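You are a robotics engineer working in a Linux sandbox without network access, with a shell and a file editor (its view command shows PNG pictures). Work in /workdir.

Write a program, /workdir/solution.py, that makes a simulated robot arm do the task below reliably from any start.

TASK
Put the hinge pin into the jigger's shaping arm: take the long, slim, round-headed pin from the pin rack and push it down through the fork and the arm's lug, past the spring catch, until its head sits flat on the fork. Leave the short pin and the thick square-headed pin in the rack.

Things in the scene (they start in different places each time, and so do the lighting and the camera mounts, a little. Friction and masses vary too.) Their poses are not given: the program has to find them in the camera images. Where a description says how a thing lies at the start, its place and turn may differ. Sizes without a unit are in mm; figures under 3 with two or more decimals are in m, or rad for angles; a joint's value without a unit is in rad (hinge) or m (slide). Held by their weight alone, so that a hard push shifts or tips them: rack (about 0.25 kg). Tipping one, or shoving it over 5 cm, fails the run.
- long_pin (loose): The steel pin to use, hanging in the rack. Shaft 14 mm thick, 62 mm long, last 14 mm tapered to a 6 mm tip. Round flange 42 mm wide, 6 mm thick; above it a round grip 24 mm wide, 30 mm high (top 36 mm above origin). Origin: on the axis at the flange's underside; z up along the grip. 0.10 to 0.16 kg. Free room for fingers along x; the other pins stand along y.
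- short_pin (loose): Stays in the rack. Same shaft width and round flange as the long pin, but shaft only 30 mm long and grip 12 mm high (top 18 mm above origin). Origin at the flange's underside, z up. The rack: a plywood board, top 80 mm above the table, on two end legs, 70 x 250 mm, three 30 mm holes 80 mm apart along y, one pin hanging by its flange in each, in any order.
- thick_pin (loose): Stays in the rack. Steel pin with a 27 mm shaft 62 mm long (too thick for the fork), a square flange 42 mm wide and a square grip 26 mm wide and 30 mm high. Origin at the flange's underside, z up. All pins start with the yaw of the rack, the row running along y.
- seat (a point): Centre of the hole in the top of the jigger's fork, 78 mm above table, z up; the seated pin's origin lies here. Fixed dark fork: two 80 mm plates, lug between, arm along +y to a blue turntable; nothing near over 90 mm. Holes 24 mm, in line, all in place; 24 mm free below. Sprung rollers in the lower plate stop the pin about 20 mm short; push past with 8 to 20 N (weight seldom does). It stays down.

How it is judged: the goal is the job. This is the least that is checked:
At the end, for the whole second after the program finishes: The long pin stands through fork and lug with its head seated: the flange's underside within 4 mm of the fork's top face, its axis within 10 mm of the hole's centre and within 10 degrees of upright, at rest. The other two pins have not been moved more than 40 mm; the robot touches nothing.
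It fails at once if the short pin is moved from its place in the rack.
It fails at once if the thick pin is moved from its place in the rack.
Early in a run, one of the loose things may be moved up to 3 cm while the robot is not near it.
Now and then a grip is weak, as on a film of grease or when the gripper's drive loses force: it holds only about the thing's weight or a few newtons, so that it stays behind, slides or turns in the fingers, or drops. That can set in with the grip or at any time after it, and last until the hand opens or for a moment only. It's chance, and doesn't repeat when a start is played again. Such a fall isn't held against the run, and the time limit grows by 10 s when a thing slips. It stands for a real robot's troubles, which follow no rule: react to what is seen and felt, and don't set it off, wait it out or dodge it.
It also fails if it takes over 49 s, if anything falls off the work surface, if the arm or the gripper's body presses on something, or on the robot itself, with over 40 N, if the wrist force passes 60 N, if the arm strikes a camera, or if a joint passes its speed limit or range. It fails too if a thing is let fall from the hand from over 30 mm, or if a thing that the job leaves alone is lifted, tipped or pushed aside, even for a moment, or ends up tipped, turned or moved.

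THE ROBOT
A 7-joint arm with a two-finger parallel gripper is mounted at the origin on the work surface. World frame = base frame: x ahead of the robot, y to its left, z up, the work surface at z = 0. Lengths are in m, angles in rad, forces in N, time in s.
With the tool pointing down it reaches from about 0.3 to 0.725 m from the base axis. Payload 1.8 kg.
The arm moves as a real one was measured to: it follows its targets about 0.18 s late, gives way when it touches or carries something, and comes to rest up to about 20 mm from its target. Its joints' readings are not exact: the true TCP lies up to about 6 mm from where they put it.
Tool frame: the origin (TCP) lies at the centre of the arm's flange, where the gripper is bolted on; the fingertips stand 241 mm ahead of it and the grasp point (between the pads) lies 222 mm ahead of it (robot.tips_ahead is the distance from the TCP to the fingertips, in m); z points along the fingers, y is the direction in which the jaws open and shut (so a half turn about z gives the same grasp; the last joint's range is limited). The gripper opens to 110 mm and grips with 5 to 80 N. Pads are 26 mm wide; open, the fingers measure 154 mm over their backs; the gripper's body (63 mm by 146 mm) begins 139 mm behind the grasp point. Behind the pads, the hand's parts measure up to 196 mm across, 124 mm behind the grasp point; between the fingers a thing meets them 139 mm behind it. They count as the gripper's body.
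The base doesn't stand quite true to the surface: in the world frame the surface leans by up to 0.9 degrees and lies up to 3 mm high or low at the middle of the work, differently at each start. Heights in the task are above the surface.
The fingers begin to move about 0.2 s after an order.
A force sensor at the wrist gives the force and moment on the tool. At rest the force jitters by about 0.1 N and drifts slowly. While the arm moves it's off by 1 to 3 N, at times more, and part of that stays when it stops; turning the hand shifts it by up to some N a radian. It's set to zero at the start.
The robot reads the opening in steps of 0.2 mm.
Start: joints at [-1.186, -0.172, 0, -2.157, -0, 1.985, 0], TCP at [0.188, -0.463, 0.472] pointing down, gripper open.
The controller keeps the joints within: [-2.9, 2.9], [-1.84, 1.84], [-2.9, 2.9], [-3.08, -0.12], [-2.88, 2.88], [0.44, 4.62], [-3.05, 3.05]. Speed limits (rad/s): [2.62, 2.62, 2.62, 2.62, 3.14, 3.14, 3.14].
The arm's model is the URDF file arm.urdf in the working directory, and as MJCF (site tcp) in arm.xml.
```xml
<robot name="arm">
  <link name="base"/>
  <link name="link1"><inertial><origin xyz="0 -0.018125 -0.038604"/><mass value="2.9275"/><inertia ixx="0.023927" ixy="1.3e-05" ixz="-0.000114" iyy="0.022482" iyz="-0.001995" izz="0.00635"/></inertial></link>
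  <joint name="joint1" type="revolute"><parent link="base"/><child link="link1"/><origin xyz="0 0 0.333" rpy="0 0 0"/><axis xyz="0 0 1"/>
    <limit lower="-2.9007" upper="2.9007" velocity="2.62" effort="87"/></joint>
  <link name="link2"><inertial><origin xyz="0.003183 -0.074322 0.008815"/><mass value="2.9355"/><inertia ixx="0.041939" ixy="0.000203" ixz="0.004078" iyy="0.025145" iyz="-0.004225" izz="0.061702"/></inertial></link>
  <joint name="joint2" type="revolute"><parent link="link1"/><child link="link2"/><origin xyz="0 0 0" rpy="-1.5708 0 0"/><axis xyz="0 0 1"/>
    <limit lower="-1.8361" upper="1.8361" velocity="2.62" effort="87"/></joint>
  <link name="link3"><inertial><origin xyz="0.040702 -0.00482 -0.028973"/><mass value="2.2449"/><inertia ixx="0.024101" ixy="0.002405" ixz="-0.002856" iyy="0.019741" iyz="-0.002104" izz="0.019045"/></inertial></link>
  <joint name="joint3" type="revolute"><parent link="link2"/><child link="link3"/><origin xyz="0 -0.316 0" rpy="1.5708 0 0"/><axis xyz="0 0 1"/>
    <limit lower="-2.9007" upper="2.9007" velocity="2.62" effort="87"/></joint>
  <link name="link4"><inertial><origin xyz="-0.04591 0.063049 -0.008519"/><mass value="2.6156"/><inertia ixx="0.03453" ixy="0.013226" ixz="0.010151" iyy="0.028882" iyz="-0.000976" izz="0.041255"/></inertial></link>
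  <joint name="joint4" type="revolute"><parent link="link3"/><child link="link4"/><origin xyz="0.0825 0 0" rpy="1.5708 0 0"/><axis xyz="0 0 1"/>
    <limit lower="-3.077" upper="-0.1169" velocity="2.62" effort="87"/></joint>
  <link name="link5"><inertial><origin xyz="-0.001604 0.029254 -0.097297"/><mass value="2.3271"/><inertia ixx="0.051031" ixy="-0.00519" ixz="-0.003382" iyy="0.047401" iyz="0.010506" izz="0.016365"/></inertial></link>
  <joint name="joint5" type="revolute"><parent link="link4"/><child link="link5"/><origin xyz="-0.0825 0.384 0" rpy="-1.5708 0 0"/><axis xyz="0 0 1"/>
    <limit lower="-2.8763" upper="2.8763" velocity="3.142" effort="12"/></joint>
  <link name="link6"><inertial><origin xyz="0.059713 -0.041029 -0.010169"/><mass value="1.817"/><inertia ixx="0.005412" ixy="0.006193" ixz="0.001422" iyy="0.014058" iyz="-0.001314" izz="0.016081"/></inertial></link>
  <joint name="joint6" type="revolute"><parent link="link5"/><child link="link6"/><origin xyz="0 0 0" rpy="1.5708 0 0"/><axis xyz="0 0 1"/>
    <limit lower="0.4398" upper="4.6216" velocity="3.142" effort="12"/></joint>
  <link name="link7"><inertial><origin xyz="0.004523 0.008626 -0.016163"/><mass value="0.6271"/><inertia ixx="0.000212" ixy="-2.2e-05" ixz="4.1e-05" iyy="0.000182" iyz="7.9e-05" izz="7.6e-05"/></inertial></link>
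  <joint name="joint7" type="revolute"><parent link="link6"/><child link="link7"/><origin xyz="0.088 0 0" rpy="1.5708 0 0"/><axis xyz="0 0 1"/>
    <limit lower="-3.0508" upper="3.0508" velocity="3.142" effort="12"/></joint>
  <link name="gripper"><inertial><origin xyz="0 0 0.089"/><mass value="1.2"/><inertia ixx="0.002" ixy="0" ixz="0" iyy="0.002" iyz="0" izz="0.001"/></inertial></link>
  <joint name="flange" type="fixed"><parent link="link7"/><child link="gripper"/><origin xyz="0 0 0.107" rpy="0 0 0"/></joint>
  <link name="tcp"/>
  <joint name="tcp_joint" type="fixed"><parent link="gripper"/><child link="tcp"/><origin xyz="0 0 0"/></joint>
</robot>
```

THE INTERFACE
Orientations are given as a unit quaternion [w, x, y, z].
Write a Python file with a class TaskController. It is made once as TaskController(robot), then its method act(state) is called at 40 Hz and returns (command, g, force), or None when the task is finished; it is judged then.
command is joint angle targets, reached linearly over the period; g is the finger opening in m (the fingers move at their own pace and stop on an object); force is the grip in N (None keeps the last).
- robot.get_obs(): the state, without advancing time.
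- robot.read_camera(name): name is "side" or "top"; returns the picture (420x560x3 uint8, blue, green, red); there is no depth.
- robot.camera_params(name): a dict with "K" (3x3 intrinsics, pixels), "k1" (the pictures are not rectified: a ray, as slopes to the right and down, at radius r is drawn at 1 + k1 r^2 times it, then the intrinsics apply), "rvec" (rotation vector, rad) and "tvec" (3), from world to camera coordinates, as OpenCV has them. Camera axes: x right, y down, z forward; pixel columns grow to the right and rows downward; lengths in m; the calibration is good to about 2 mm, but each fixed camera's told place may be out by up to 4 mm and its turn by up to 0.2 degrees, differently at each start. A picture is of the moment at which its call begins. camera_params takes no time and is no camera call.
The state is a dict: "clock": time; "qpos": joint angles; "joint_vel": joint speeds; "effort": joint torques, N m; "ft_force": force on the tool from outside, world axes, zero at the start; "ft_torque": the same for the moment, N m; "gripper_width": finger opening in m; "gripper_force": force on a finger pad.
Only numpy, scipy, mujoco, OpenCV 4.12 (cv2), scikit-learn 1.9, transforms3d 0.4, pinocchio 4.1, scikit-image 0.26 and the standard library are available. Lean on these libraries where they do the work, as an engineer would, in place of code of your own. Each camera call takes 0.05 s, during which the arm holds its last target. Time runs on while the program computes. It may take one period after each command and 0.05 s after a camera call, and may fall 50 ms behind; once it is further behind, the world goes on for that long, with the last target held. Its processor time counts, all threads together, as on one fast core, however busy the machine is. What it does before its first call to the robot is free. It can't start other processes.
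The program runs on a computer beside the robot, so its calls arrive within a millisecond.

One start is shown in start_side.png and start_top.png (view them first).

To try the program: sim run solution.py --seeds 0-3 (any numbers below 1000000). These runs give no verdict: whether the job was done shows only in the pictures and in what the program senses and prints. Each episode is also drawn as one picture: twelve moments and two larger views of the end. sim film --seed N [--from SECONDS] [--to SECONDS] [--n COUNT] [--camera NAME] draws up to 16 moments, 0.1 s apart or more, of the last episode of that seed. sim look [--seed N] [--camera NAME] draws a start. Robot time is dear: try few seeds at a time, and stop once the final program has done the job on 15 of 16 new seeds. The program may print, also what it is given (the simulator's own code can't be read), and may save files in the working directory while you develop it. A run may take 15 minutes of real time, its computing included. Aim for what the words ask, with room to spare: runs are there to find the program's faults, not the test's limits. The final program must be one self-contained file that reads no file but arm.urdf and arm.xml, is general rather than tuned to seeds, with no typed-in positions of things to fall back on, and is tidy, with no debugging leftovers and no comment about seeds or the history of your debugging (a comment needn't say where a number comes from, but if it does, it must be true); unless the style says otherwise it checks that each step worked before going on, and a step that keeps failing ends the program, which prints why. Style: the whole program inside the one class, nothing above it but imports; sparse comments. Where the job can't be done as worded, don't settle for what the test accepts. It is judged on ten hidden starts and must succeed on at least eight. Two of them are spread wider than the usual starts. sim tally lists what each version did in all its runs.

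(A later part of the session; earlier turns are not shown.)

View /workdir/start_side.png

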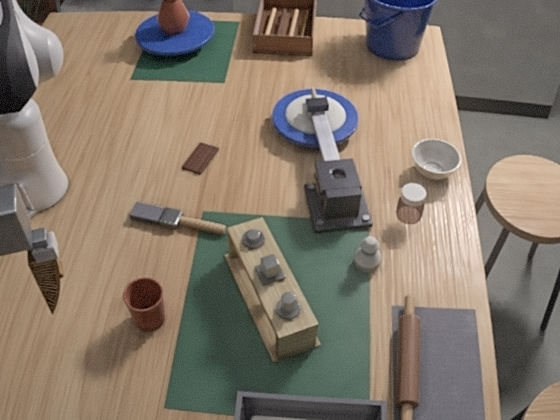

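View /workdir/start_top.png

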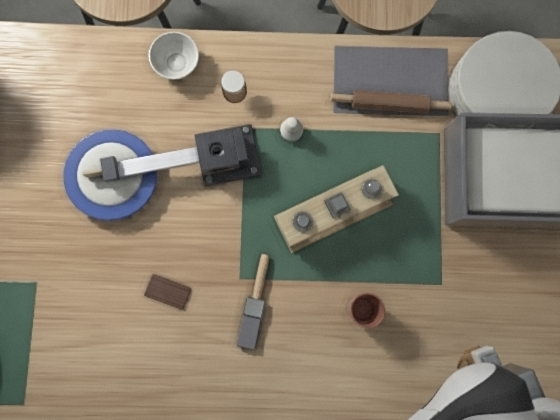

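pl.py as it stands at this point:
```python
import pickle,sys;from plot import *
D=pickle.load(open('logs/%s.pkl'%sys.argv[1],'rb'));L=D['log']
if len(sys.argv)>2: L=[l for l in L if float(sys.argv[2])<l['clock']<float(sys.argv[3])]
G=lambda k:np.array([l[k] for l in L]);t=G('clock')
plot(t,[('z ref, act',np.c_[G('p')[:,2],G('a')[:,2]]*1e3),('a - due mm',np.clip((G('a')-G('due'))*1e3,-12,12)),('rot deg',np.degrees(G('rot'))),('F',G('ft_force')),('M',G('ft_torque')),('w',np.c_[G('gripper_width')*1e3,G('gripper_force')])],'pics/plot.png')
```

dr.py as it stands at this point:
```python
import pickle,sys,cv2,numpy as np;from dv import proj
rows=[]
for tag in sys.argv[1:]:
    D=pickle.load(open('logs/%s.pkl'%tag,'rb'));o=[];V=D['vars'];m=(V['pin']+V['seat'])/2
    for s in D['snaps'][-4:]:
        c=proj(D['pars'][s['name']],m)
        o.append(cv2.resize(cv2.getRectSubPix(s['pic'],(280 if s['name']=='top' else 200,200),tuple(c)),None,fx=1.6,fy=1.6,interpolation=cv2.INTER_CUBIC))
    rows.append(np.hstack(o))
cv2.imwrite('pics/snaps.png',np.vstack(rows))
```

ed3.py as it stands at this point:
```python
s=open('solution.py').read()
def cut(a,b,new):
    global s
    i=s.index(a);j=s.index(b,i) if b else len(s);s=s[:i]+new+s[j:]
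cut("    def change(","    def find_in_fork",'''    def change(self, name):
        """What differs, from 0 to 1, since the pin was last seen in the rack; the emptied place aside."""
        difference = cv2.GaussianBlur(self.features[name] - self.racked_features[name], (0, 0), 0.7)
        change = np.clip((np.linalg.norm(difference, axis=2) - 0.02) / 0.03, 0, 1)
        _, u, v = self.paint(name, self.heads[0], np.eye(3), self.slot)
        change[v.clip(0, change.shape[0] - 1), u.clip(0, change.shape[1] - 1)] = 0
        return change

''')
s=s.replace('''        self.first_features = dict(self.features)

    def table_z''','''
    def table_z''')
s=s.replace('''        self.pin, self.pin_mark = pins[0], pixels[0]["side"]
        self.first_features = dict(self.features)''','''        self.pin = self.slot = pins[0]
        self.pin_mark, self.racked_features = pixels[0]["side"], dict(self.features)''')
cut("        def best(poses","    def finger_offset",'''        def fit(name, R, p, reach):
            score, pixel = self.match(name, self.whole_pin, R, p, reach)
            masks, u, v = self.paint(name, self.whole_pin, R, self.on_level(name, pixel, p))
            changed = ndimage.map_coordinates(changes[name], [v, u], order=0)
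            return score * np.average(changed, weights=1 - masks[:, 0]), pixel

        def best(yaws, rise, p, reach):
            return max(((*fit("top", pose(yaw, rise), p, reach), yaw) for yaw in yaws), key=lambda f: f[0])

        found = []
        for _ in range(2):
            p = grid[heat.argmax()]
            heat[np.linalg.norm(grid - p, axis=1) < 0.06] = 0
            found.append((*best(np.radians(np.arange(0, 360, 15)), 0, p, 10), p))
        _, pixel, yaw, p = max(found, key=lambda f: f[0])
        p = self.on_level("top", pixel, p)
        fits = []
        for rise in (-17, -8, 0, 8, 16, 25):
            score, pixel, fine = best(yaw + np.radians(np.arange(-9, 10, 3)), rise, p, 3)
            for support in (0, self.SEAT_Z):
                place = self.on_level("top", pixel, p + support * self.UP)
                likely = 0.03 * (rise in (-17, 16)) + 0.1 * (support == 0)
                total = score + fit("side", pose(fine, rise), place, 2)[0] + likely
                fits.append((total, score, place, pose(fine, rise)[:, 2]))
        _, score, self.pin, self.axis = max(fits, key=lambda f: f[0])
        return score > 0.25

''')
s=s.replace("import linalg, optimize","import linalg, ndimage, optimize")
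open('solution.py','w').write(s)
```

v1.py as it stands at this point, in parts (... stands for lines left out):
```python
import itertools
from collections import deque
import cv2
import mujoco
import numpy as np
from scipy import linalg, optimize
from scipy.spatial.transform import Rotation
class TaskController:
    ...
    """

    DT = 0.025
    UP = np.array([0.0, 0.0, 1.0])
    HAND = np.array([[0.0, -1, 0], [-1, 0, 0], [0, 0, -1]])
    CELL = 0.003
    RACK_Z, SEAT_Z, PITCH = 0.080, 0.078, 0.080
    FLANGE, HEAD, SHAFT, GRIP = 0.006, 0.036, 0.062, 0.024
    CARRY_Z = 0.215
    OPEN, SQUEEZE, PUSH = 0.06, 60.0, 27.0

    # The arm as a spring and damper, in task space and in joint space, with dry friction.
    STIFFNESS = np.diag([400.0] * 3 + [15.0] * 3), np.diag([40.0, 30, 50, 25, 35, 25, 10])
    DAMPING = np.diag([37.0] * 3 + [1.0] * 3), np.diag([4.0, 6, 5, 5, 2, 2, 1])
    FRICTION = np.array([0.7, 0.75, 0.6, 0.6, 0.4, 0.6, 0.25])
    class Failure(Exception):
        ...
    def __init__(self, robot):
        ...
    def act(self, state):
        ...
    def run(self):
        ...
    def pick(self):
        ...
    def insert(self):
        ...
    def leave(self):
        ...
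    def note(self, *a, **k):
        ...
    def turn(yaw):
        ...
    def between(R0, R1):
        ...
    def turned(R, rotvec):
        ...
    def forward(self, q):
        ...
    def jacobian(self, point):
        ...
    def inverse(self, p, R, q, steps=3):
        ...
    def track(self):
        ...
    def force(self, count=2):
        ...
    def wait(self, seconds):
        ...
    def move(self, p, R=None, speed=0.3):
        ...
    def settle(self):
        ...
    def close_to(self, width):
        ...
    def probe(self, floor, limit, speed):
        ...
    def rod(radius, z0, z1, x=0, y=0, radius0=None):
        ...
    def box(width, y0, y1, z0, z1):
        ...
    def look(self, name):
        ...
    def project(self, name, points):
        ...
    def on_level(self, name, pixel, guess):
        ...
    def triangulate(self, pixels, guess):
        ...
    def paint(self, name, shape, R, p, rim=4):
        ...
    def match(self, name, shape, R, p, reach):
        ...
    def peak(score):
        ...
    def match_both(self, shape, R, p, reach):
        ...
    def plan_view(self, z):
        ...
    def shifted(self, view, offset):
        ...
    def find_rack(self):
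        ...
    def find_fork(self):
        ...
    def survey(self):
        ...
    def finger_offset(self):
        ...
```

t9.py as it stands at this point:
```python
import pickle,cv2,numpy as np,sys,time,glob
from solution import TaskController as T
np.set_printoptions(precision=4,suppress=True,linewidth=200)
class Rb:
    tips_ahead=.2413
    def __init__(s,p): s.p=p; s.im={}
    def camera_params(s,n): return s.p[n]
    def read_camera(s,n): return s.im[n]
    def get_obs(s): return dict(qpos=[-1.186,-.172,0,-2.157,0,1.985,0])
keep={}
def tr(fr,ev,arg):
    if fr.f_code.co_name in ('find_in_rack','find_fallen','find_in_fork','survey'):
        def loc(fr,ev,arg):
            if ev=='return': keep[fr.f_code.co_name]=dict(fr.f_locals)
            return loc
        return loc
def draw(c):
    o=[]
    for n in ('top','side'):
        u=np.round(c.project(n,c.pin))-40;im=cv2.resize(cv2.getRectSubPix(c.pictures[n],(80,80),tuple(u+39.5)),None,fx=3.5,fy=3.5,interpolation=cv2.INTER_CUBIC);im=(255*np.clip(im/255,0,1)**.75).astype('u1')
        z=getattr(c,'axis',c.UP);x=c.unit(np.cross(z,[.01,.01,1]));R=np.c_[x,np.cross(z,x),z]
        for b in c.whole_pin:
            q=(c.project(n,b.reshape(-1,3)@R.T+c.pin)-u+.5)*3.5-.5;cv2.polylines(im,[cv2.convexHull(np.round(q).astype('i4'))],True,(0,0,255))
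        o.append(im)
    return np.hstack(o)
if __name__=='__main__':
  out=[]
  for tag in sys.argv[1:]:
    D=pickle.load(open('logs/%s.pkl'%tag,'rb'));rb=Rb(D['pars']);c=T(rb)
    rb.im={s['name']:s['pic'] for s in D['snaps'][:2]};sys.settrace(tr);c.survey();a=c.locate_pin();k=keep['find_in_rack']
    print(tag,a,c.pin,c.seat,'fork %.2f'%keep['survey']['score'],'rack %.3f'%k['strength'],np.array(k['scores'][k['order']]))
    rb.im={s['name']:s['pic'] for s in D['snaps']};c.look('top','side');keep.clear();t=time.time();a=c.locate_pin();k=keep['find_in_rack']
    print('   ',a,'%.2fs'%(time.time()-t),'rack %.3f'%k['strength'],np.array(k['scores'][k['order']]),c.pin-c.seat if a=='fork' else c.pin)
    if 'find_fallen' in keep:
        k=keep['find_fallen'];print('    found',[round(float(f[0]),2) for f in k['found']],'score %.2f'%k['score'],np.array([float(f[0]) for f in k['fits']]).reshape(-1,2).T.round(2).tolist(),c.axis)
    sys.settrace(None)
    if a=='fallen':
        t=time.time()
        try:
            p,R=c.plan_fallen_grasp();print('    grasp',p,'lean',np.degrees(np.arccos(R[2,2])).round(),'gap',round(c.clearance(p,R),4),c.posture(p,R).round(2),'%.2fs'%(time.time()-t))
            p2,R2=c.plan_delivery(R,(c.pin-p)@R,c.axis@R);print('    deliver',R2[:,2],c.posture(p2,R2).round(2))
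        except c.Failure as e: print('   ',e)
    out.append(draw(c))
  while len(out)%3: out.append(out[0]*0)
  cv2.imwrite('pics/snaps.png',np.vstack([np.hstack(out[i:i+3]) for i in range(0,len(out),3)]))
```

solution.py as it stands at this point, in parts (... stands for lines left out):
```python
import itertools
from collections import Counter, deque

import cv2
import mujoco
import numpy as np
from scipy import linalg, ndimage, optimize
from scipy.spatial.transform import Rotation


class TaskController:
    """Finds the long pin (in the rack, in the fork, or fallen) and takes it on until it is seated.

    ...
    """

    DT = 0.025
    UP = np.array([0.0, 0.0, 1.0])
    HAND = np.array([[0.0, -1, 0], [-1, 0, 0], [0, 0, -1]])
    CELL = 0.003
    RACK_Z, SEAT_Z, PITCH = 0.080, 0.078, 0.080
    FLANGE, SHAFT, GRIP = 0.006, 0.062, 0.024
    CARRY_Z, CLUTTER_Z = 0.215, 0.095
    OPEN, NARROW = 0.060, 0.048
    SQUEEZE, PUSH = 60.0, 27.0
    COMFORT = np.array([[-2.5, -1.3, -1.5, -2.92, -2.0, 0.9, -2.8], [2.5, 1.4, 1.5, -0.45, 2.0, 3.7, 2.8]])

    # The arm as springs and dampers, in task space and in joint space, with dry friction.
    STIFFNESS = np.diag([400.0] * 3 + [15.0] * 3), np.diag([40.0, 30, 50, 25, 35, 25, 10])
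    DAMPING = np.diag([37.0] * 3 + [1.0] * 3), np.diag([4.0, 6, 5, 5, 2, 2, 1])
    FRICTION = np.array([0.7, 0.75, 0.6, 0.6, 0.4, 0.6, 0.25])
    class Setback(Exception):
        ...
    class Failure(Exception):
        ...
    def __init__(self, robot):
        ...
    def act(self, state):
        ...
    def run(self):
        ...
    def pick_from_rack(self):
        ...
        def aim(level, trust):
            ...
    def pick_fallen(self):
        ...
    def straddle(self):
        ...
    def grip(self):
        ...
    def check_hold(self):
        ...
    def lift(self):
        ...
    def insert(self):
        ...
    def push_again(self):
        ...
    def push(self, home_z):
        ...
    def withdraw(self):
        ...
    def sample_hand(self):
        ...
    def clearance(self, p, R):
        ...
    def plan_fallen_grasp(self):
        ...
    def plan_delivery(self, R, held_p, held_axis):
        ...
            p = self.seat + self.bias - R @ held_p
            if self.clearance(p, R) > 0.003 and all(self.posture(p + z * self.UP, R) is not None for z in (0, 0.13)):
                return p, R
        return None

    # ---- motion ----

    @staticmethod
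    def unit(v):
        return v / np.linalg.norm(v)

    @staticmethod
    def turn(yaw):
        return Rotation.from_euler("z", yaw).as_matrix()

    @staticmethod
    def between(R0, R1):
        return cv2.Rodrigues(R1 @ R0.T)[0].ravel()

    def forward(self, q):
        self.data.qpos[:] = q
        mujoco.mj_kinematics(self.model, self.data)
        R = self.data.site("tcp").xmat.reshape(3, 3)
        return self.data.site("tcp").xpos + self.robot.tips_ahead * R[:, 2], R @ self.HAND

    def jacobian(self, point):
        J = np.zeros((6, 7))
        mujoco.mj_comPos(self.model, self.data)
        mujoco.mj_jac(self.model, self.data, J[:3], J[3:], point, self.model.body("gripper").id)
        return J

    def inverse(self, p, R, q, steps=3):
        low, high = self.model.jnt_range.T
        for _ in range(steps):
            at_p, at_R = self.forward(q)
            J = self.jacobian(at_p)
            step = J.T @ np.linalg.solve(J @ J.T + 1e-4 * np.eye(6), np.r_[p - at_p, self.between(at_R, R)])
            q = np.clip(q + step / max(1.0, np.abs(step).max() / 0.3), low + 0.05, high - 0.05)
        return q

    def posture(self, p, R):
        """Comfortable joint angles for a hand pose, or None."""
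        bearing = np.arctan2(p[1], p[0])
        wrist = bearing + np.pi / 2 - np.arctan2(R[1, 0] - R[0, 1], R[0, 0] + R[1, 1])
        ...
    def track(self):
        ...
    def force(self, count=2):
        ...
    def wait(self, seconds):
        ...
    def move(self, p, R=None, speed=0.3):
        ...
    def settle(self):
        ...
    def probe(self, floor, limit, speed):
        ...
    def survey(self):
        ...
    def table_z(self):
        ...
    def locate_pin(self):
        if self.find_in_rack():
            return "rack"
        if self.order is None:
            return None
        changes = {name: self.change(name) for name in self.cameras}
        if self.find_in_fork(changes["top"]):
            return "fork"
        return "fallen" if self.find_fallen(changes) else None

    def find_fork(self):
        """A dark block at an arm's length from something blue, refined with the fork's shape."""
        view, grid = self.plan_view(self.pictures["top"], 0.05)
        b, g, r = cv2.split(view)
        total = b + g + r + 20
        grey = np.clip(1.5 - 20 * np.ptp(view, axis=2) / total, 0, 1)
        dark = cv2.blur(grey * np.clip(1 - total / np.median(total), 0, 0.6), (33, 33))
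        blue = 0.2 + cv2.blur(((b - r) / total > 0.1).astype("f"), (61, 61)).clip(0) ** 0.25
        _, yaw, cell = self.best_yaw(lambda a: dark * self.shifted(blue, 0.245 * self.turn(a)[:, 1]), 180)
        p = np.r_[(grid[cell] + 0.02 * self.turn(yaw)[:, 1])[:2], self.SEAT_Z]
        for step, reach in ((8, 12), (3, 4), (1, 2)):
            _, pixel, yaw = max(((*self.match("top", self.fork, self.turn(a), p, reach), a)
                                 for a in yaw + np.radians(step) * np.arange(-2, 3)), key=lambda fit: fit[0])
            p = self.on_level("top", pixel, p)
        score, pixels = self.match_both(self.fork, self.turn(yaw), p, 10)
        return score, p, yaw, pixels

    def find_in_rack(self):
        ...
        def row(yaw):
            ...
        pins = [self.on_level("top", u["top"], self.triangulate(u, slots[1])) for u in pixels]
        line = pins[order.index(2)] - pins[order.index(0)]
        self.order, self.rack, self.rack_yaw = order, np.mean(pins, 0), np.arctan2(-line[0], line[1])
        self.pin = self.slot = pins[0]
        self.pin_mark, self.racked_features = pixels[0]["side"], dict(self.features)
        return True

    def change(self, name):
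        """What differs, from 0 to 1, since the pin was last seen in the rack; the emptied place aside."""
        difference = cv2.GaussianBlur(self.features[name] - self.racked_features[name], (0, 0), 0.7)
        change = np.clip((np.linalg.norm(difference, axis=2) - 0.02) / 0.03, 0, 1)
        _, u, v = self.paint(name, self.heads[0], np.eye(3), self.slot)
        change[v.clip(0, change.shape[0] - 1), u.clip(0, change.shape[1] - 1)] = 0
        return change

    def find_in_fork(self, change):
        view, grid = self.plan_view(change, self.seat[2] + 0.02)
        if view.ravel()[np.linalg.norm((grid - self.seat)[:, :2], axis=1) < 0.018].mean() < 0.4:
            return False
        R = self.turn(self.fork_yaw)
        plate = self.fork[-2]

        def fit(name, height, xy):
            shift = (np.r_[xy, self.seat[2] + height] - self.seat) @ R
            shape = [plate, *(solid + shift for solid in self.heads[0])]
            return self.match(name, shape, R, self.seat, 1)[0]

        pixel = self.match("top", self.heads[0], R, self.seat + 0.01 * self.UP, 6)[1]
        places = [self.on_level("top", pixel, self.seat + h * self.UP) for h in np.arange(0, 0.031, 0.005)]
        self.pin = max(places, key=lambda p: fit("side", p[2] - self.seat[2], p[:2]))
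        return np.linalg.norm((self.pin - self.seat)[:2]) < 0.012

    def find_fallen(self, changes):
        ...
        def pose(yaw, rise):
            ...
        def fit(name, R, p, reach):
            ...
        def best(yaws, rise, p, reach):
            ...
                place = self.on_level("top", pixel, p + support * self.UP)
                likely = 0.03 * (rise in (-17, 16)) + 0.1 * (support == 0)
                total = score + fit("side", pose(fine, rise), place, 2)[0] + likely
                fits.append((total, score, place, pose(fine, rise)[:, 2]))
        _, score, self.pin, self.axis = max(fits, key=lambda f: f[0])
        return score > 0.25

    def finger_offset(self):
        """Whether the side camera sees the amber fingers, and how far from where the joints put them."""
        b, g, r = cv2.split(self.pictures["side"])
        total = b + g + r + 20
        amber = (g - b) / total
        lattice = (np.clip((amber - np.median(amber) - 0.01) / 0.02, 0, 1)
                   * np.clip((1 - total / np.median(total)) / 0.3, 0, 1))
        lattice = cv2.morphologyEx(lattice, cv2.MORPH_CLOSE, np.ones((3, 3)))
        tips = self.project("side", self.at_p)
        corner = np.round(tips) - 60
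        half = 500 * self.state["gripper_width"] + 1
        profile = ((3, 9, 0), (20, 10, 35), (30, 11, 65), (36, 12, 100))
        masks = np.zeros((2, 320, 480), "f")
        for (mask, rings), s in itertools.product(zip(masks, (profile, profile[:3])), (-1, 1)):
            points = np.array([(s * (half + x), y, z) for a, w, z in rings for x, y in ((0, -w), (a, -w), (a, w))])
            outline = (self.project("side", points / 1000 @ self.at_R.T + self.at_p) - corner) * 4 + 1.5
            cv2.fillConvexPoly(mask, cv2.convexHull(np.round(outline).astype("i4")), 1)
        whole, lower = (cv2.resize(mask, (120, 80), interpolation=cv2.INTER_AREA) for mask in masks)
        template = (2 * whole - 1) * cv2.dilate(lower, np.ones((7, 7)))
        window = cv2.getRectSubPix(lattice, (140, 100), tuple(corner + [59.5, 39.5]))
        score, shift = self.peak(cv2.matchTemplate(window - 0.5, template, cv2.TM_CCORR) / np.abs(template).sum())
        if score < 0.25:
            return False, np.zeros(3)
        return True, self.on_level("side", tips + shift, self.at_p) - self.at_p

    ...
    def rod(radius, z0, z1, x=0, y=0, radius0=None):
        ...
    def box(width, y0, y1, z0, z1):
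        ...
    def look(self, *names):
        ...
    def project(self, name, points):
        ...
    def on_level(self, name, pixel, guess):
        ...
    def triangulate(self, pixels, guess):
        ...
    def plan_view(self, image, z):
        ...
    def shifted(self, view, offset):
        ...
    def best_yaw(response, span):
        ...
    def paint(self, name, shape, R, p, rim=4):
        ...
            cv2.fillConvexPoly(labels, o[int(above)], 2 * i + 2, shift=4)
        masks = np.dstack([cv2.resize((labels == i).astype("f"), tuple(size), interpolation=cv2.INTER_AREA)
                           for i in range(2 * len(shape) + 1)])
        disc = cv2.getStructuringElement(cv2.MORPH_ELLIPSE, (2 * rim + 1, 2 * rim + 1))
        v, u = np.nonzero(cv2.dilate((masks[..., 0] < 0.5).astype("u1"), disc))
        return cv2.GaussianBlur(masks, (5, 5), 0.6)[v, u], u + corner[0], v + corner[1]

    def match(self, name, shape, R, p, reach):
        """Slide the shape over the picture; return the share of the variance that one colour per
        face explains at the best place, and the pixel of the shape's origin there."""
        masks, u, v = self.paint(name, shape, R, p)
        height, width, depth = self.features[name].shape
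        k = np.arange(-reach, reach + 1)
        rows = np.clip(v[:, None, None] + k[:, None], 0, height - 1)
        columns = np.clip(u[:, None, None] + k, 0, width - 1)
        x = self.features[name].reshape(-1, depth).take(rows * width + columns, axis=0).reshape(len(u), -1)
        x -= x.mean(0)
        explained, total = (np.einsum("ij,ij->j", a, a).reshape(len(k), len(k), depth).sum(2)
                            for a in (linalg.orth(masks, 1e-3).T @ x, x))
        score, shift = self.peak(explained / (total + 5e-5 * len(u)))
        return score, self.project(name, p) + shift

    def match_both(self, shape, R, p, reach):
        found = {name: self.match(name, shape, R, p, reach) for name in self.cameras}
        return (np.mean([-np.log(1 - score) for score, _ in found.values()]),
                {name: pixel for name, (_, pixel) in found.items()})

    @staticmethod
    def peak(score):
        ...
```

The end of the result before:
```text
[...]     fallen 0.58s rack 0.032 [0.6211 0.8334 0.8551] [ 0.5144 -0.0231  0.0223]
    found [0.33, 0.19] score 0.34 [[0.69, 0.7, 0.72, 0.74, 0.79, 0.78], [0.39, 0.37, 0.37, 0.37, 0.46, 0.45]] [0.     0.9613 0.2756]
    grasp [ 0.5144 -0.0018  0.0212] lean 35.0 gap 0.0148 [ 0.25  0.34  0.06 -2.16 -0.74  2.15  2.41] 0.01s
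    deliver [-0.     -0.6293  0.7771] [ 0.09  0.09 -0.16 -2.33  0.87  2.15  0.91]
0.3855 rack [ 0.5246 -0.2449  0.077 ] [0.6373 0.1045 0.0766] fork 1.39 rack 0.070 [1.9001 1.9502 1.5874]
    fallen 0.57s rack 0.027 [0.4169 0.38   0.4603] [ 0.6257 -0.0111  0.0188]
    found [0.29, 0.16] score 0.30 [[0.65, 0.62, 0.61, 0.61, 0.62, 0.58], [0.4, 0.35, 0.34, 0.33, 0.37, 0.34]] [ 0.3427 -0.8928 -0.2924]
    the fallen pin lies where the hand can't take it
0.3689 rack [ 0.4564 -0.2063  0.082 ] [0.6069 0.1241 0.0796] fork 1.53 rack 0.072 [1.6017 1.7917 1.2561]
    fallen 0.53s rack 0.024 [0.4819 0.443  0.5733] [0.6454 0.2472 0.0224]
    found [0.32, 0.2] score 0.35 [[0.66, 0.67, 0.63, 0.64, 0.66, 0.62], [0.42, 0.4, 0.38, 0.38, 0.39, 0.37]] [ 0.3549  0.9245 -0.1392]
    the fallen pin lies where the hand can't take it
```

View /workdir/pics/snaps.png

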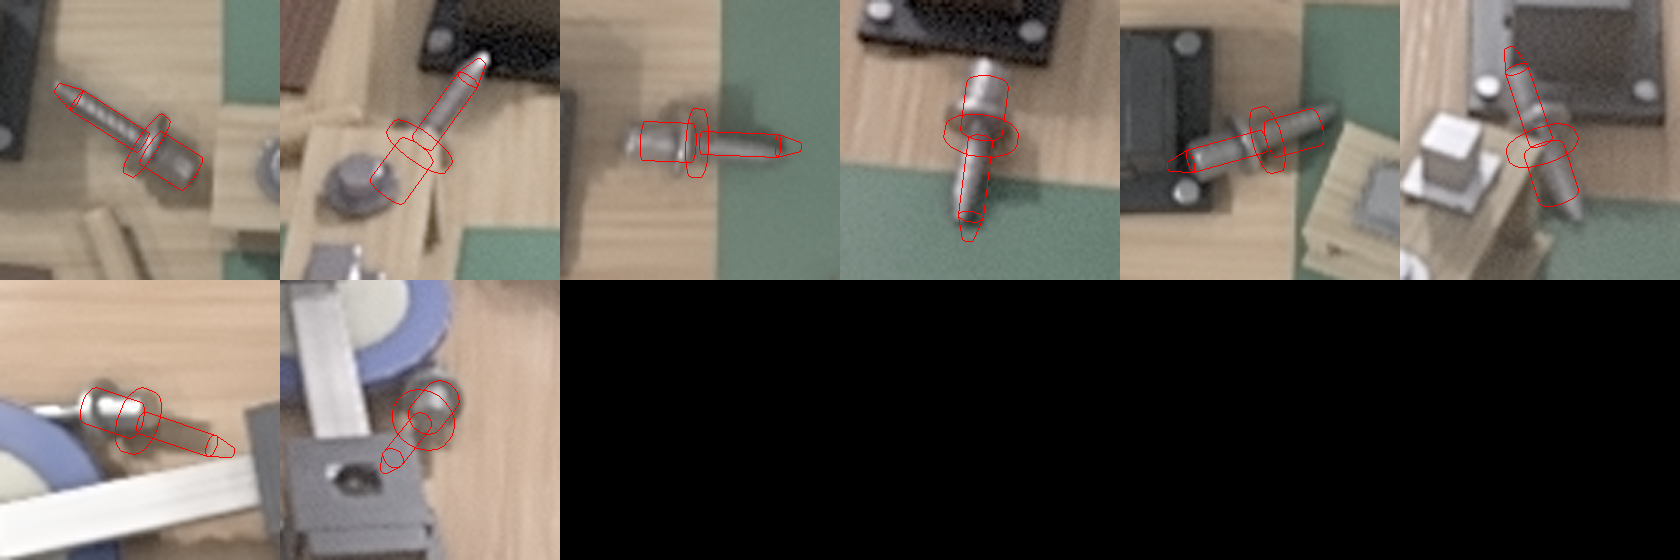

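```bash
cd /workdir; python3 - <<'E'
s=open('solution.py').read()
def cut(a,b,new):
    global s
    i=s.index(a);j=s.index(b,i) if b else len(s);s=s[:i]+new+s[j:]
cut("    def change(","    def find_in_fork",'''    def new_steel(self, name):
        """How far, from 0 to 1, each pixel has turned the colour of steel since the pin left the rack."""
        now, before = (cv2.GaussianBlur(f[name], (0, 0), 0.5) for f in (self.features, self.racked_features))
        top = self.project("top", self.slot + 0.036 * self.UP)
        way = cv2.getRectSubPix(self.racked_features["top"][..., 0], (5, 5), tuple(top)).mean() * np.eye(3)[0] - before
        matte = np.clip(1.5 * ((now - before) * way).sum(2) / ((way ** 2).sum(2) + 0.0005), 0, 1).astype("f")
        return matte

''')
open('try.py','w').write(s)
E
cat > t10.py <<'E'
from t9 import *
import importlib
T=importlib.import_module('try').TaskController
out=[]
for tag,p in {'0.3573':(.47,.017),'0.3984':(.514,-.02),'0.3855':(.625,0),'0.3689':(.645,.27),'0.3966':(.515,.01)}.items():
    D=pickle.load(open('logs/%s.pkl'%tag,'rb'));rb=Rb(D['pars']);c=T(rb)
    rb.im={s['name']:s['pic'] for s in D['snaps'][:2]};c.survey();c.locate_pin()
    rb.im={s['name']:s['pic'] for s in D['snaps']};c.look('top','side');o=[]
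    for n in c.cameras:
        u=tuple(c.project(n,np.r_[p,.02]));print(n,cv2.getRectSubPix(c.racked_features[n][...,1],(5,5),tuple(c.project(n,c.slot+[0,0,.036]))).mean())
        for im in (c.pictures[n],cv2.cvtColor(c.new_steel(n)*255,8)):
            o.append(cv2.resize(cv2.getRectSubPix(im,(90,90),u),None,fx=3.5,fy=3.5))
    out.append(np.hstack(o))
cv2.imwrite('pics/snaps.png',np.vstack(out))
E
python3 t10.py
```

View /workdir/pics/snaps.png

```text
top -0.0066710133
side -0.0037151617
top 0.0054640784
side 0.0027753133
top -0.010287561
side -0.008821906
top 0.0006440422
side -0.0015348595
top -0.010341946
side -0.009228564
[ WARN:0@14.839] global loadsave.cpp:1063 imwrite_ Unsupported depth image for selected encoder is fallbacked to CV_8U.
```

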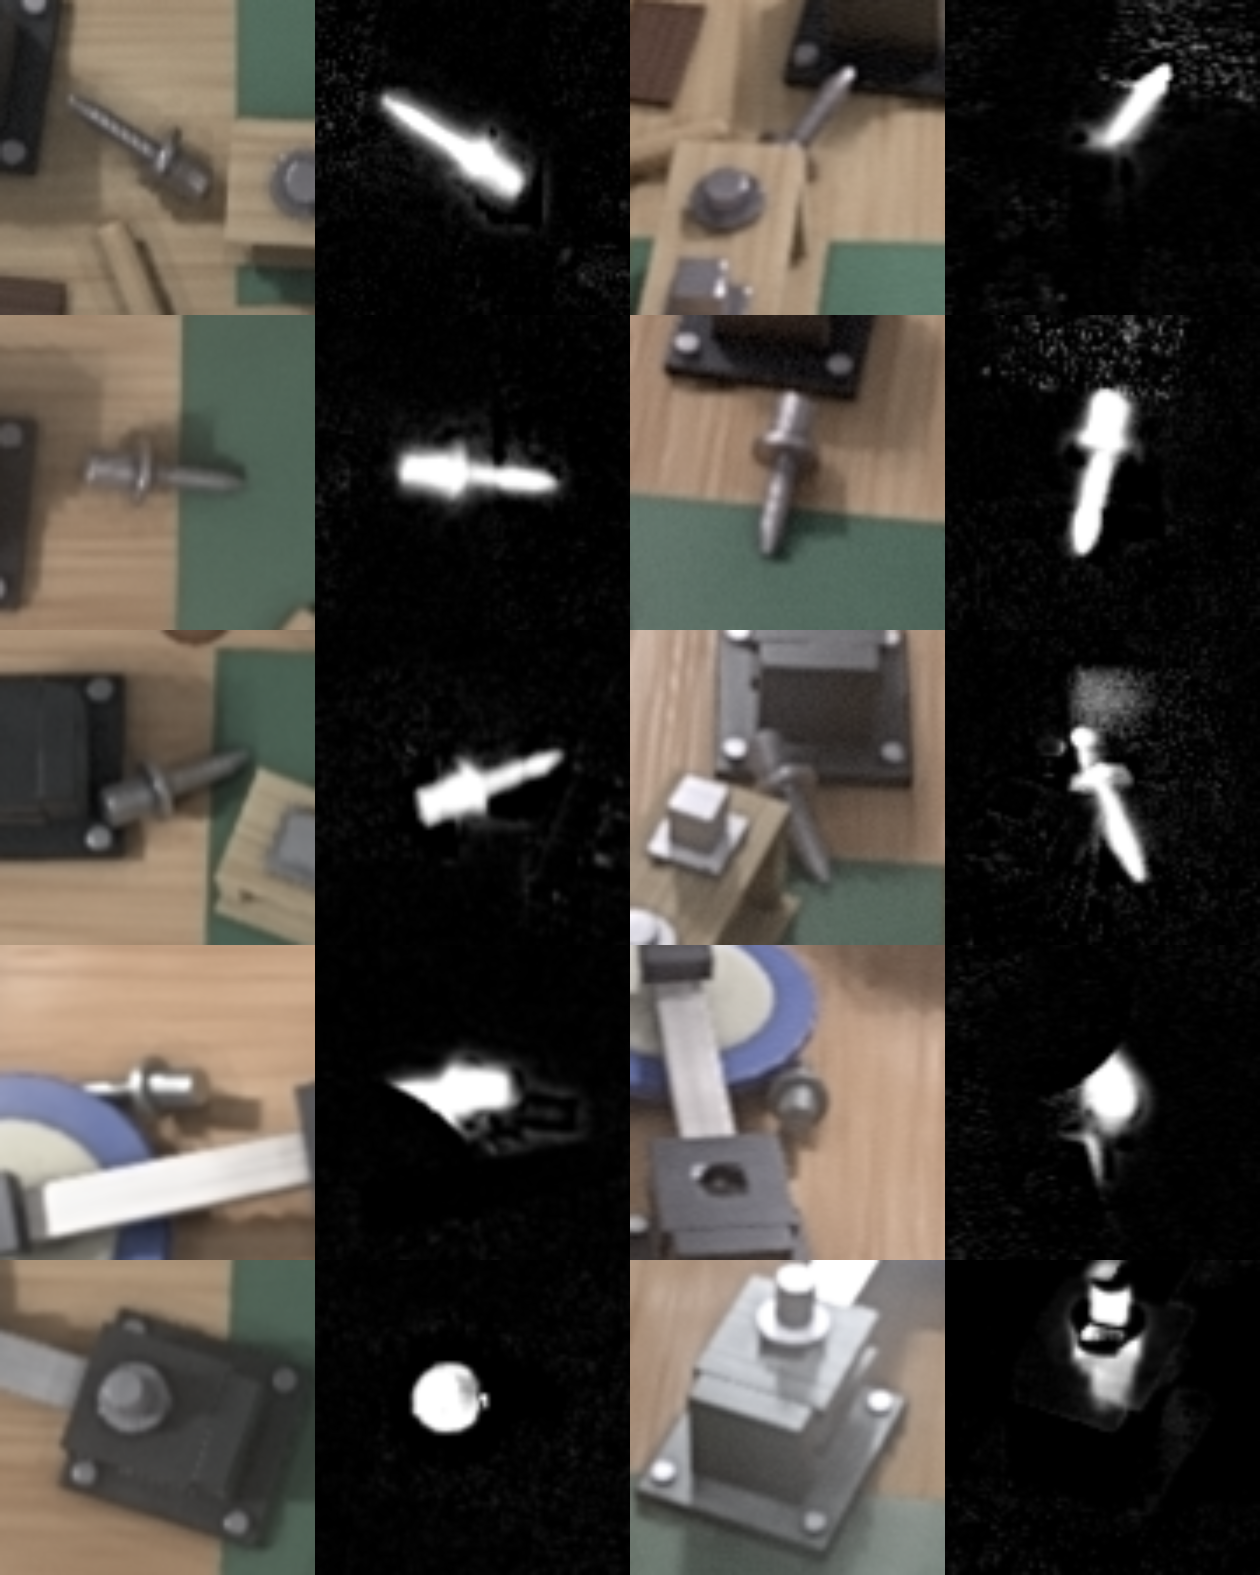

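```bash
cd /workdir; rm try.py; python3 - <<'E'
s=open('solution.py').read()
def cut(a,b,new):
    global s
    i=s.index(a);j=s.index(b,i) if b else len(s);s=s[:i]+new+s[j:]
cut("        changes = {name","    def find_fork",'''        mattes = {name: self.new_steel(name) for name in self.cameras}
        if self.find_in_fork(mattes["top"]):
            return "fork"
        return "fallen" if self.find_fallen(mattes) else None

''')
cut("    def change(","    def finger_offset",'''    def new_steel(self, name):
        """How far, from 0 to 1, each pixel has turned the colour of steel since the pin left the rack."""
        now, before = (cv2.GaussianBlur(f[name], (0, 0), 0.5) for f in (self.features, self.racked_features))
        head = self.project("top", self.slot + self.HEAD * self.UP)
        shade = cv2.getRectSubPix(self.racked_features["top"][..., 0], (5, 5), tuple(head)).mean()
        way = np.float32([shade, 0, 0]) - before
        matte = np.clip(1.5 * ((now - before) * way).sum(2) / ((way ** 2).sum(2) + 0.0005), 0, 1)
        _, u, v = self.paint(name, self.heads[0], np.eye(3), self.slot)
        matte[v.clip(0, matte.shape[0] - 1), u.clip(0, matte.shape[1] - 1)] = 0
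        return matte

    def find_in_fork(self, matte):
        """A head on the fork: its place from above, its height from the side."""
        R = self.turn(self.fork_yaw)
        score, pixel = self.overlap("top", matte, self.heads[0], R, self.seat + 0.01 * self.UP, 6)

        def fit(p):
            shape = [self.fork[-2], *(solid + (p - self.seat) @ R for solid in self.heads[0])]
            return self.match("side", shape, R, self.seat, 1)[0]

        self.pin = max((self.on_level("top", pixel, self.seat + h * self.UP) for h in np.arange(7) * 0.005), key=fit)
        return score > 0.55 and np.linalg.norm((self.pin - self.seat)[:2]) < 0.012

    def find_fallen(self, mattes):
        """Fit the whole pin, lying on the table or on top of something, to the mattes."""
        view, grid = self.plan_view(mattes["top"], self.table_z() + 0.021)
        heat = cv2.GaussianBlur(view, (0, 0), 3).ravel()
        heat[np.linalg.norm((grid - self.park[0])[:, :2], axis=1) < 0.19] = 0

        def fit(name, yaw, rise, p, reach):
            R = Rotation.from_euler("yz", [90 - rise, yaw], degrees=True).as_matrix()
            return *self.overlap(name, mattes[name], self.whole_pin, R, p, reach), yaw, R[:, 2]

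        def best(yaws, *rest):
            return max((fit("top", yaw, *rest) for yaw in yaws), key=lambda f: f[0])

        p = grid[heat.argmax()]
        _, pixel, rough, _ = best(range(0, 360, 12), 0, p, 12)
        p = self.on_level("top", pixel, p)
        fits = []
        for rise in (-17, -8, 0, 8, 16, 25):
            score, pixel, yaw, axis = best(range(rough - 8, rough + 9, 2), rise, p, 3)
            for support in (0, self.SEAT_Z):
                place = self.on_level("top", pixel, p + support * self.UP)
                likely = 0.03 * (rise in (-17, 16)) + 0.1 * (support == 0)
                fits.append((score + fit("side", yaw, rise, place, 2)[0] + likely, score, place, axis))
        _, score, self.pin, self.axis = max(fits, key=lambda f: f[0])
        return score > 0.4

''')
cut("    def match(self","    def match_both",'''    @staticmethod
    def slide(image, u, v, reach):
        """The image at the given pixels, for every shift of up to `reach` pixels."""
        k = np.arange(-reach, reach + 1)
        rows = np.clip(v[:, None, None] + k[:, None], 0, image.shape[0] - 1)
        columns = np.clip(u[:, None, None] + k, 0, image.shape[1] - 1)
        return image.reshape(-1, *image.shape[2:]).take(rows * image.shape[1] + columns, axis=0)

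    def match(self, name, shape, R, p, reach):
        """The share of the variance that one colour per face explains where the shape fits the
        picture best, and the pixel of the shape's origin there."""
        masks, u, v = self.paint(name, shape, R, p)
        x = self.slide(self.features[name], u, v, reach)
        x -= x.mean(0)
        faces = np.tensordot(linalg.orth(masks, 1e-3).T, x, 1)
        explained, total = (np.einsum("nijc,nijc->ij", a, a) for a in (faces, x))
        score, shift = self.peak(explained / (total + 5e-5 * len(u)))
        return score, self.project(name, p) + shift

    def overlap(self, name, matte, shape, R, p, reach):
        """As `match`, but scoring the silhouette's intersection over union with a matte."""
        masks, u, v = self.paint(name, shape, R, p)
        x, inside = self.slide(matte, u, v, reach), 1 - masks[:, 0]
        both = np.tensordot(inside, x, 1)
        score, shift = self.peak(both / (inside.sum() + x.sum(0) - both))
        return score, self.project(name, p) + shift

''')
s=s.replace("import linalg, ndimage, optimize","import linalg, optimize").replace("FLANGE, SHAFT, GRIP = 0.006, 0.062, 0.024","FLANGE, HEAD, SHAFT, GRIP = 0.006, 0.036, 0.062, 0.024")
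open('solution.py','w').write(s)
s=open('t9.py').read()
s=s.replace("print('    found',[round(float(f[0]),2) for f in k['found']],","print('    ',").replace("    if 'find_fallen' in","    if 'find_in_fork' in keep: print('    infork %.2f'%keep['find_in_fork']['score'])\n    if 'find_fallen' in")
open('t9.py','w').write(s)
E
OMP_NUM_THREADS=1 python3 t9.py 0.3573 0.3984 0.3855 0.3689 0.3966 0.3637
```

View /workdir/pics/snaps.png

```text
0.3573 rack [ 0.4373 -0.2346  0.0746] [0.5302 0.1677 0.08  ] fork 1.33 rack 0.076 [1.6265 1.9104 1.4425]
    fallen 0.29s rack 0.039 [0.4291 1.9086 0.4664] [0.4724 0.0193 0.02  ]
    infork 0.03
     score 0.63 [[1.08, 1.0, 0.96, 0.93, 0.92, 0.87], [0.69, 0.65, 0.65, 0.65, 0.67, 0.63]] [-0.5068 -0.811  -0.2924]
    the fallen pin lies where the hand can't take it
0.3984 rack [ 0.6544 -0.2054  0.0802] [0.494  0.1432 0.0808] fork 1.37 rack 0.063 [1.5415 1.7923 1.4465]
    fallen 0.28s rack 0.032 [0.6211 0.8334 0.8547] [ 0.513  -0.0129  0.0223]
    infork 0.02
     score 0.66 [[1.29, 1.3, 1.34, 1.4, 1.46, 1.43], [0.81, 0.79, 0.79, 0.79, 0.82, 0.79]] [0.0671 0.9589 0.2756]
    grasp [0.5145 0.0083 0.0212] lean 35.0 gap 0.0108 [ 0.27  0.37  0.06 -2.11 -0.68  2.1   2.44] 0.01s
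    deliver [-0.0439 -0.6278  0.7771] [ 0.12  0.06 -0.17 -2.38  0.91  2.2   0.93]
0.3855 rack [ 0.5246 -0.2449  0.077 ] [0.6373 0.1045 0.0766] fork 1.39 rack 0.070 [1.9001 1.9502 1.5874]
    fallen 0.28s rack 0.027 [0.4169 0.38   0.4603] [ 0.6251 -0.0008  0.0188]
    infork 0.02
     score 0.69 [[1.27, 1.27, 1.29, 1.34, 1.39, 1.35], [0.92, 0.89, 0.89, 0.91, 0.96, 0.95]] [-0.4214  0.864   0.2756]
    the fallen pin lies where the hand can't take it
0.3689 rack [ 0.4564 -0.2063  0.082 ] [0.6069 0.1241 0.0796] fork 1.53 rack 0.072 [1.6016 1.7916 1.2561]
    fallen 0.28s rack 0.024 [0.4819 0.4426 0.5733] [0.6525 0.2793 0.0224]
    infork 0.02
     score 0.67 [[1.21, 1.24, 1.3, 1.37, 1.44, 1.45], [0.63, 0.61, 0.61, 0.62, 0.68, 0.68]] [-0.1574 -0.8925  0.4226]
    grasp [0.6483 0.2551 0.0261] lean 0.0 gap 0.001 [ 0.37  0.63 -0.   -1.59 -0.    2.22 -1.02] 0.01s
    deliver [-0.079   0.9029  0.4226] [ 0.65  0.89  0.01 -1.3  -0.89  1.42 -0.76]
0.3966 rack [ 0.3954 -0.3709  0.0825] [0.5154 0.0105 0.0843] fork 0.92 rack 0.068 [1.7474 1.8751 1.5521]
    fork 0.17s rack 0.052 [0.4869 1.8672 1.5364] [0.0038 0.0065 0.005 ]
    infork 0.80
0.3637 rack [ 0.4469 -0.0989  0.0717] [0.6402 0.1256 0.0703] fork 1.39 rack 0.067 [1.5194 1.7832 1.4855]
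    fork 0.18s rack 0.004 [0.3528 0.3437 0.3713] [-0.     -0.0025  0.015 ]
    infork 0.62
```

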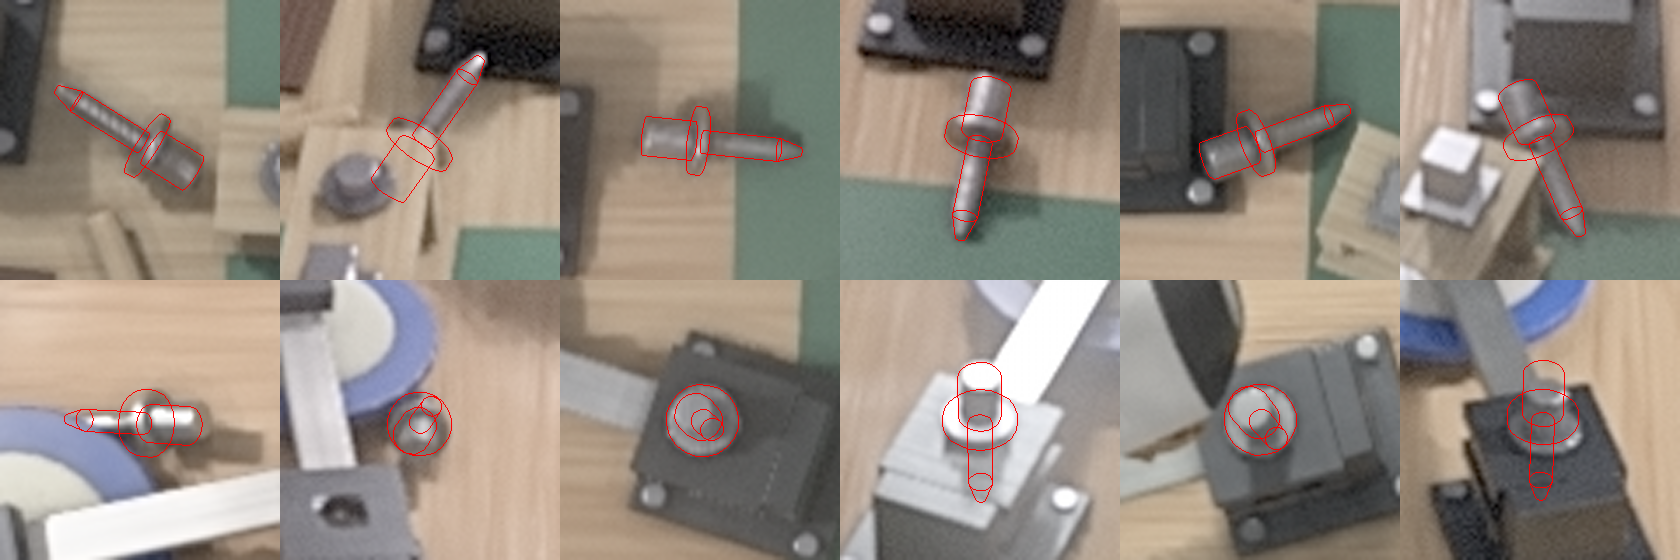

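```bash
cd /workdir; sed -i 's/return score > 0.55 and np.linalg.norm/return score > 0.4 and np.linalg.norm/' solution.py
cat > harness.py <<'E'

import pickle, os
_Base = TaskController
class TaskController(_Base):
    def __init__(s, robot):
        s.log=[]; s.snaps=[]; s.state={'clock':0}
        super().__init__(robot)
        s.tag='%.4f'%s.cameras['top']['eye'][0]; s.weak=False
        s.pars={n:robot.camera_params(n) for n in s.cameras}
    def note(s,what,**k):
        f=lambda v: np.array2string(np.asarray(v,float)*1000,precision=1,suppress_small=True) if not isinstance(v,(str,bool,np.bool_,tuple,type(None))) else v
        print('%5.1f'%s.state['clock'],what,' '.join('%s=%s'%(a,f(v)) for a,v in k.items()))
    def look(s,*names):
        super().look(*names)
        for name in names: s.snaps.append(dict(t=s.state['clock'],name=name,pic=s.pictures[name].astype('u1'),p=s.at_p.copy(),R=s.at_R.copy(),w=s.state['gripper_width']))
    def locate_pin(s):
        r=super().locate_pin()
        if r: s.note('at '+r,pin=s.pin-s.seat*(r=='fork'),seat=s.seat,**(dict(axis=s.axis) if r=='fallen' else {}))
        return r
    def finger_offset(s):
        r=super().finger_offset(); s.note('fingers',seen=r[0],off=r[1]); return r
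    def probe(s,floor,limit,speed):
        p0=s.p; r=yield from super().probe(floor,limit,speed)
        s.note('probe',hit=r,above_floor=s.reached[2]-floor,drift=(s.reached-p0)[:2]); return r
    def lift(s):
        s.note('lift',bias=s.bias,held=s.held_p,w=s.state['gripper_width']); yield from super().lift()
    def dump(s):
        os.makedirs('logs',exist_ok=True)
        pickle.dump(dict(log=s.log,snaps=s.snaps,pars=s.pars,vars={k:v for k,v in vars(s).items() if isinstance(v,(np.ndarray,float))}),open('logs/%s.pkl'%s.tag,'wb'))
    def act(s,st):
        if not s.log: print('log',s.tag)
        r=super().act(st)
        w=s.jaws==0 and 0.012<st['gripper_width']<.0245 and 0<st['gripper_force']<45
        if w and not s.weak: s.note('WEAK',f=st['gripper_force']/1000,z=s.at_p[2])
        s.weak=w
        dp,dR=s.forward(s.plan[0])
        s.log.append(dict(st,p=s.p.copy(),a=s.at_p.copy(),due=dp,rot=s.between(dR,s.at_R),trim=s.trim.copy()))
        if r is None or len(s.log)%400==0: s.dump()
        return r
E
cat solution.py harness.py > dev.py; sim run dev.py --seeds 11-16; sim run dev.py --seeds 1
```

```text
seed 11: ran (20.74 s, 0.62 s of it while the program computed)
  peaks (forces smoothed over 0.04 s; joint_speed as a share of its limit): {'wrist_N': 26.6, 'joint_speed': 0.57}
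  printed:
    log 0.3476
      0.0 at rack pin=[ 583.  -100.6   77.9] seat=[664.3  77.6  78. ]
      3.5 fingers seen=False off=[0. 0. 0.]
      6.2 probe hit=True above_floor=22.1 drift=[0.5 0.7]
      7.7 WEAK f=43. z=86.8
      7.9 lift bias=[ 0.5 -0.1  2.1] held=[-0.  -0.  -6.8] w=18.3
     12.4 probe hit=False above_floor=-0.5 drift=[3.  0.2]
     15.2 probe hit=True above_floor=11.6 drift=[ 6.  -0.3]
     19.1 at fork pin=[1.7 1.9 0. ] seat=[664.3  77.6  78. ]
    The pin is seated.
seed 12: ran (19.21 s, 0.58 s of it while the program computed)
  peaks (forces smoothed over 0.04 s; joint_speed as a share of its limit): {'wrist_N': 27.1, 'joint_speed': 0.57}
  printed:
    log 0.3552
      0.0 at rack pin=[ 501.9 -196.3   81.5] seat=[515.7 113.2  78.9]
      3.1 fingers seen=True off=[-2.8  2.6  0. ]
      5.8 probe hit=True above_floor=22.3 drift=[0.1 0.3]
      6.6 lift bias=[ 4.  -1.   2.3] held=[-0.  -0.  -6.9] w=20.6
     11.4 probe hit=False above_floor=-0.2 drift=[-0.2 -0.1]
     13.9 probe hit=True above_floor=12.7 drift=[-1.4 -0.1]
     17.6 at fork pin=[ 0.3 -1.8  0. ] seat=[515.7 113.2  78.9]
    The pin is seated.
seed 13: ran (20.02 s, 0.54 s of it while the program computed)
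  peaks (forces smoothed over 0.04 s; joint_speed as a share of its limit): {'wrist_N': 27.16, 'joint_speed': 0.57}
  printed:
    log 0.3924
      0.0 at rack pin=[ 575.  -293.4   79.5] seat=[629.1  98.9  79.2]
      3.2 fingers seen=True off=[-1.3  1.9  0. ]
      5.8 probe hit=True above_floor=22.6 drift=[0.1 0.2]
      6.6 lift bias=[ 1.8 -1.   2.6] held=[-0.  -0.  -6.6] w=20.6
     11.7 probe hit=False above_floor=-0.2 drift=[-0.2 -0.5]
     14.5 probe hit=True above_floor=13.3 drift=[ 0. -0.]
     18.4 at fork pin=[ 1.9 -0.9  0. ] seat=[629.1  98.9  79.2]
    The pin is seated.
seed 14: ran (19.95 s, 0.62 s of it while the program computed)
  peaks (forces smoothed over 0.04 s; joint_speed as a share of its limit): {'wrist_N': 27.02, 'joint_speed': 0.47}
  printed:
    log 0.3697
      0.0 at rack pin=[ 485.6 -155.9   74.1] seat=[608.    7.1  75. ]
      3.2 fingers seen=True off=[-4.4 -2.2  0. ]
      5.6 probe hit=True above_floor=27.8 drift=[-0.3 -0.2]
      6.8 WEAK f=44.9 z=89.9
      7.5 WEAK f=41.6 z=89.8
      7.7 lift bias=[ 5.5 -2.3  7.8] held=[-0. -0. -8.] w=18.3
     12.1 probe hit=False above_floor=-0.7 drift=[-0.2  0.3]
     14.7 probe hit=True above_floor=11.4 drift=[-0.8  0.3]
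     18.3 at fork pin=[1.9 0.9 0. ] seat=[608.    7.1  75. ]
    The pin is seated.
seed 15: ran (20.7 s, 0.5 s of it while the program computed)
  peaks (forces smoothed over 0.04 s; joint_speed as a share of its limit): {'wrist_N': 27.29, 'joint_speed': 0.5}
  printed:
    log 0.3499
      0.0 at rack pin=[ 659.  -274.4   73.2] seat=[650.3 171.2  76.7]
      3.5 fingers seen=True off=[-3.2 -0.2  0. ]
      5.9 probe hit=True above_floor=26.2 drift=[-0.4 -0.5]
      7.1 lift bias=[ 4.6 -2.2  6.2] held=[-0.  -0.  -7.8] w=20.5
     12.4 probe hit=False above_floor=-0.2 drift=[-0.1 -0.5]
     15.1 probe hit=True above_floor=13.1 drift=[-0.7 -0.3]
     19.1 at fork pin=[ 2. -2.  0.] seat=[650.3 171.2  76.7]
    The pin is seated.
seed 16: ran (21.42 s, 0.59 s of it while the program computed)
  peaks (forces smoothed over 0.04 s; joint_speed as a share of its limit): {'wrist_N': 27.76, 'joint_speed': 0.55}
  printed:
    log 0.3623
      0.0 at rack pin=[ 632.3 -329.6   82.5] seat=[514.5 109.5  78.3]
      3.4 fingers seen=True off=[-3.3 -4.3  0. ]
      5.9 probe hit=True above_floor=24.8 drift=[-0.1  0.1]
      7.4 WEAK f=43.2 z=93.9
      7.6 lift bias=[6.  2.2 4.8] held=[-0.  -0.  -6.6] w=18.3
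     13.6 probe hit=False above_floor=-0. drift=[-0.1 -0.3]
     16.1 probe hit=True above_floor=12.4 drift=[-0.9  0.5]
     19.8 at fork pin=[ 1.9 -1.1  0. ] seat=[514.5 109.5  78.3]
    The pin is seated.
seed 11 drawn, picture: /workdir/pics/film_31_11.png
seed 12 drawn, picture: /workdir/pics/film_31_12.png
seed 13 drawn, picture: /workdir/pics/film_31_13.png
seed 14 drawn, picture: /workdir/pics/film_31_14.png
seed 15 drawn, picture: /workdir/pics/film_31_15.png
seed 16 drawn, picture: /workdir/pics/film_31_16.png
6 run
seed 1: ran (43.88 s, 0.8 s of it while the program computed)
  peaks (forces smoothed over 0.04 s; joint_speed as a share of its limit): {'wrist_N': 28.82, 'joint_speed': 0.57}
  printed:
    log 0.3637
      0.0 at rack pin=[446.9 -98.9  71.6] seat=[640.2 125.6  70.3]
      3.3 fingers seen=True off=[-6.6  5.5  0. ]
      5.5 probe hit=True above_floor=31.2 drift=[-0.3  0.1]
      6.8 lift bias=[  8.5 -11.2  11.2] held=[-0.  -0.  -7.9] w=20.5
     11.6 probe hit=False above_floor=-0.5 drift=[-0.3  0.4]
     14.2 probe hit=True above_floor=11.8 drift=[-1.1 -0.4]
     18.2 at fork pin=[-0.3 -5.1 20. ] seat=[640.2 125.6  70.3]
     26.3 probe hit=True above_floor=10.7 drift=[-0.5 -0.1]
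     30.2 at fork pin=[-0.5 -5.2 20. ] seat=[640.2 125.6  70.3]
     38.3 probe hit=True above_floor=10.7 drift=[-0.5 -0.1]
     42.2 at fork pin=[-0.5 -5.2 20. ] seat=[640.2 125.6  70.3]
    Stopped: too many tries; last trouble: the pin was not seen seated
seed 1 drawn, picture: /workdir/pics/film_32_1.png
1 run
```

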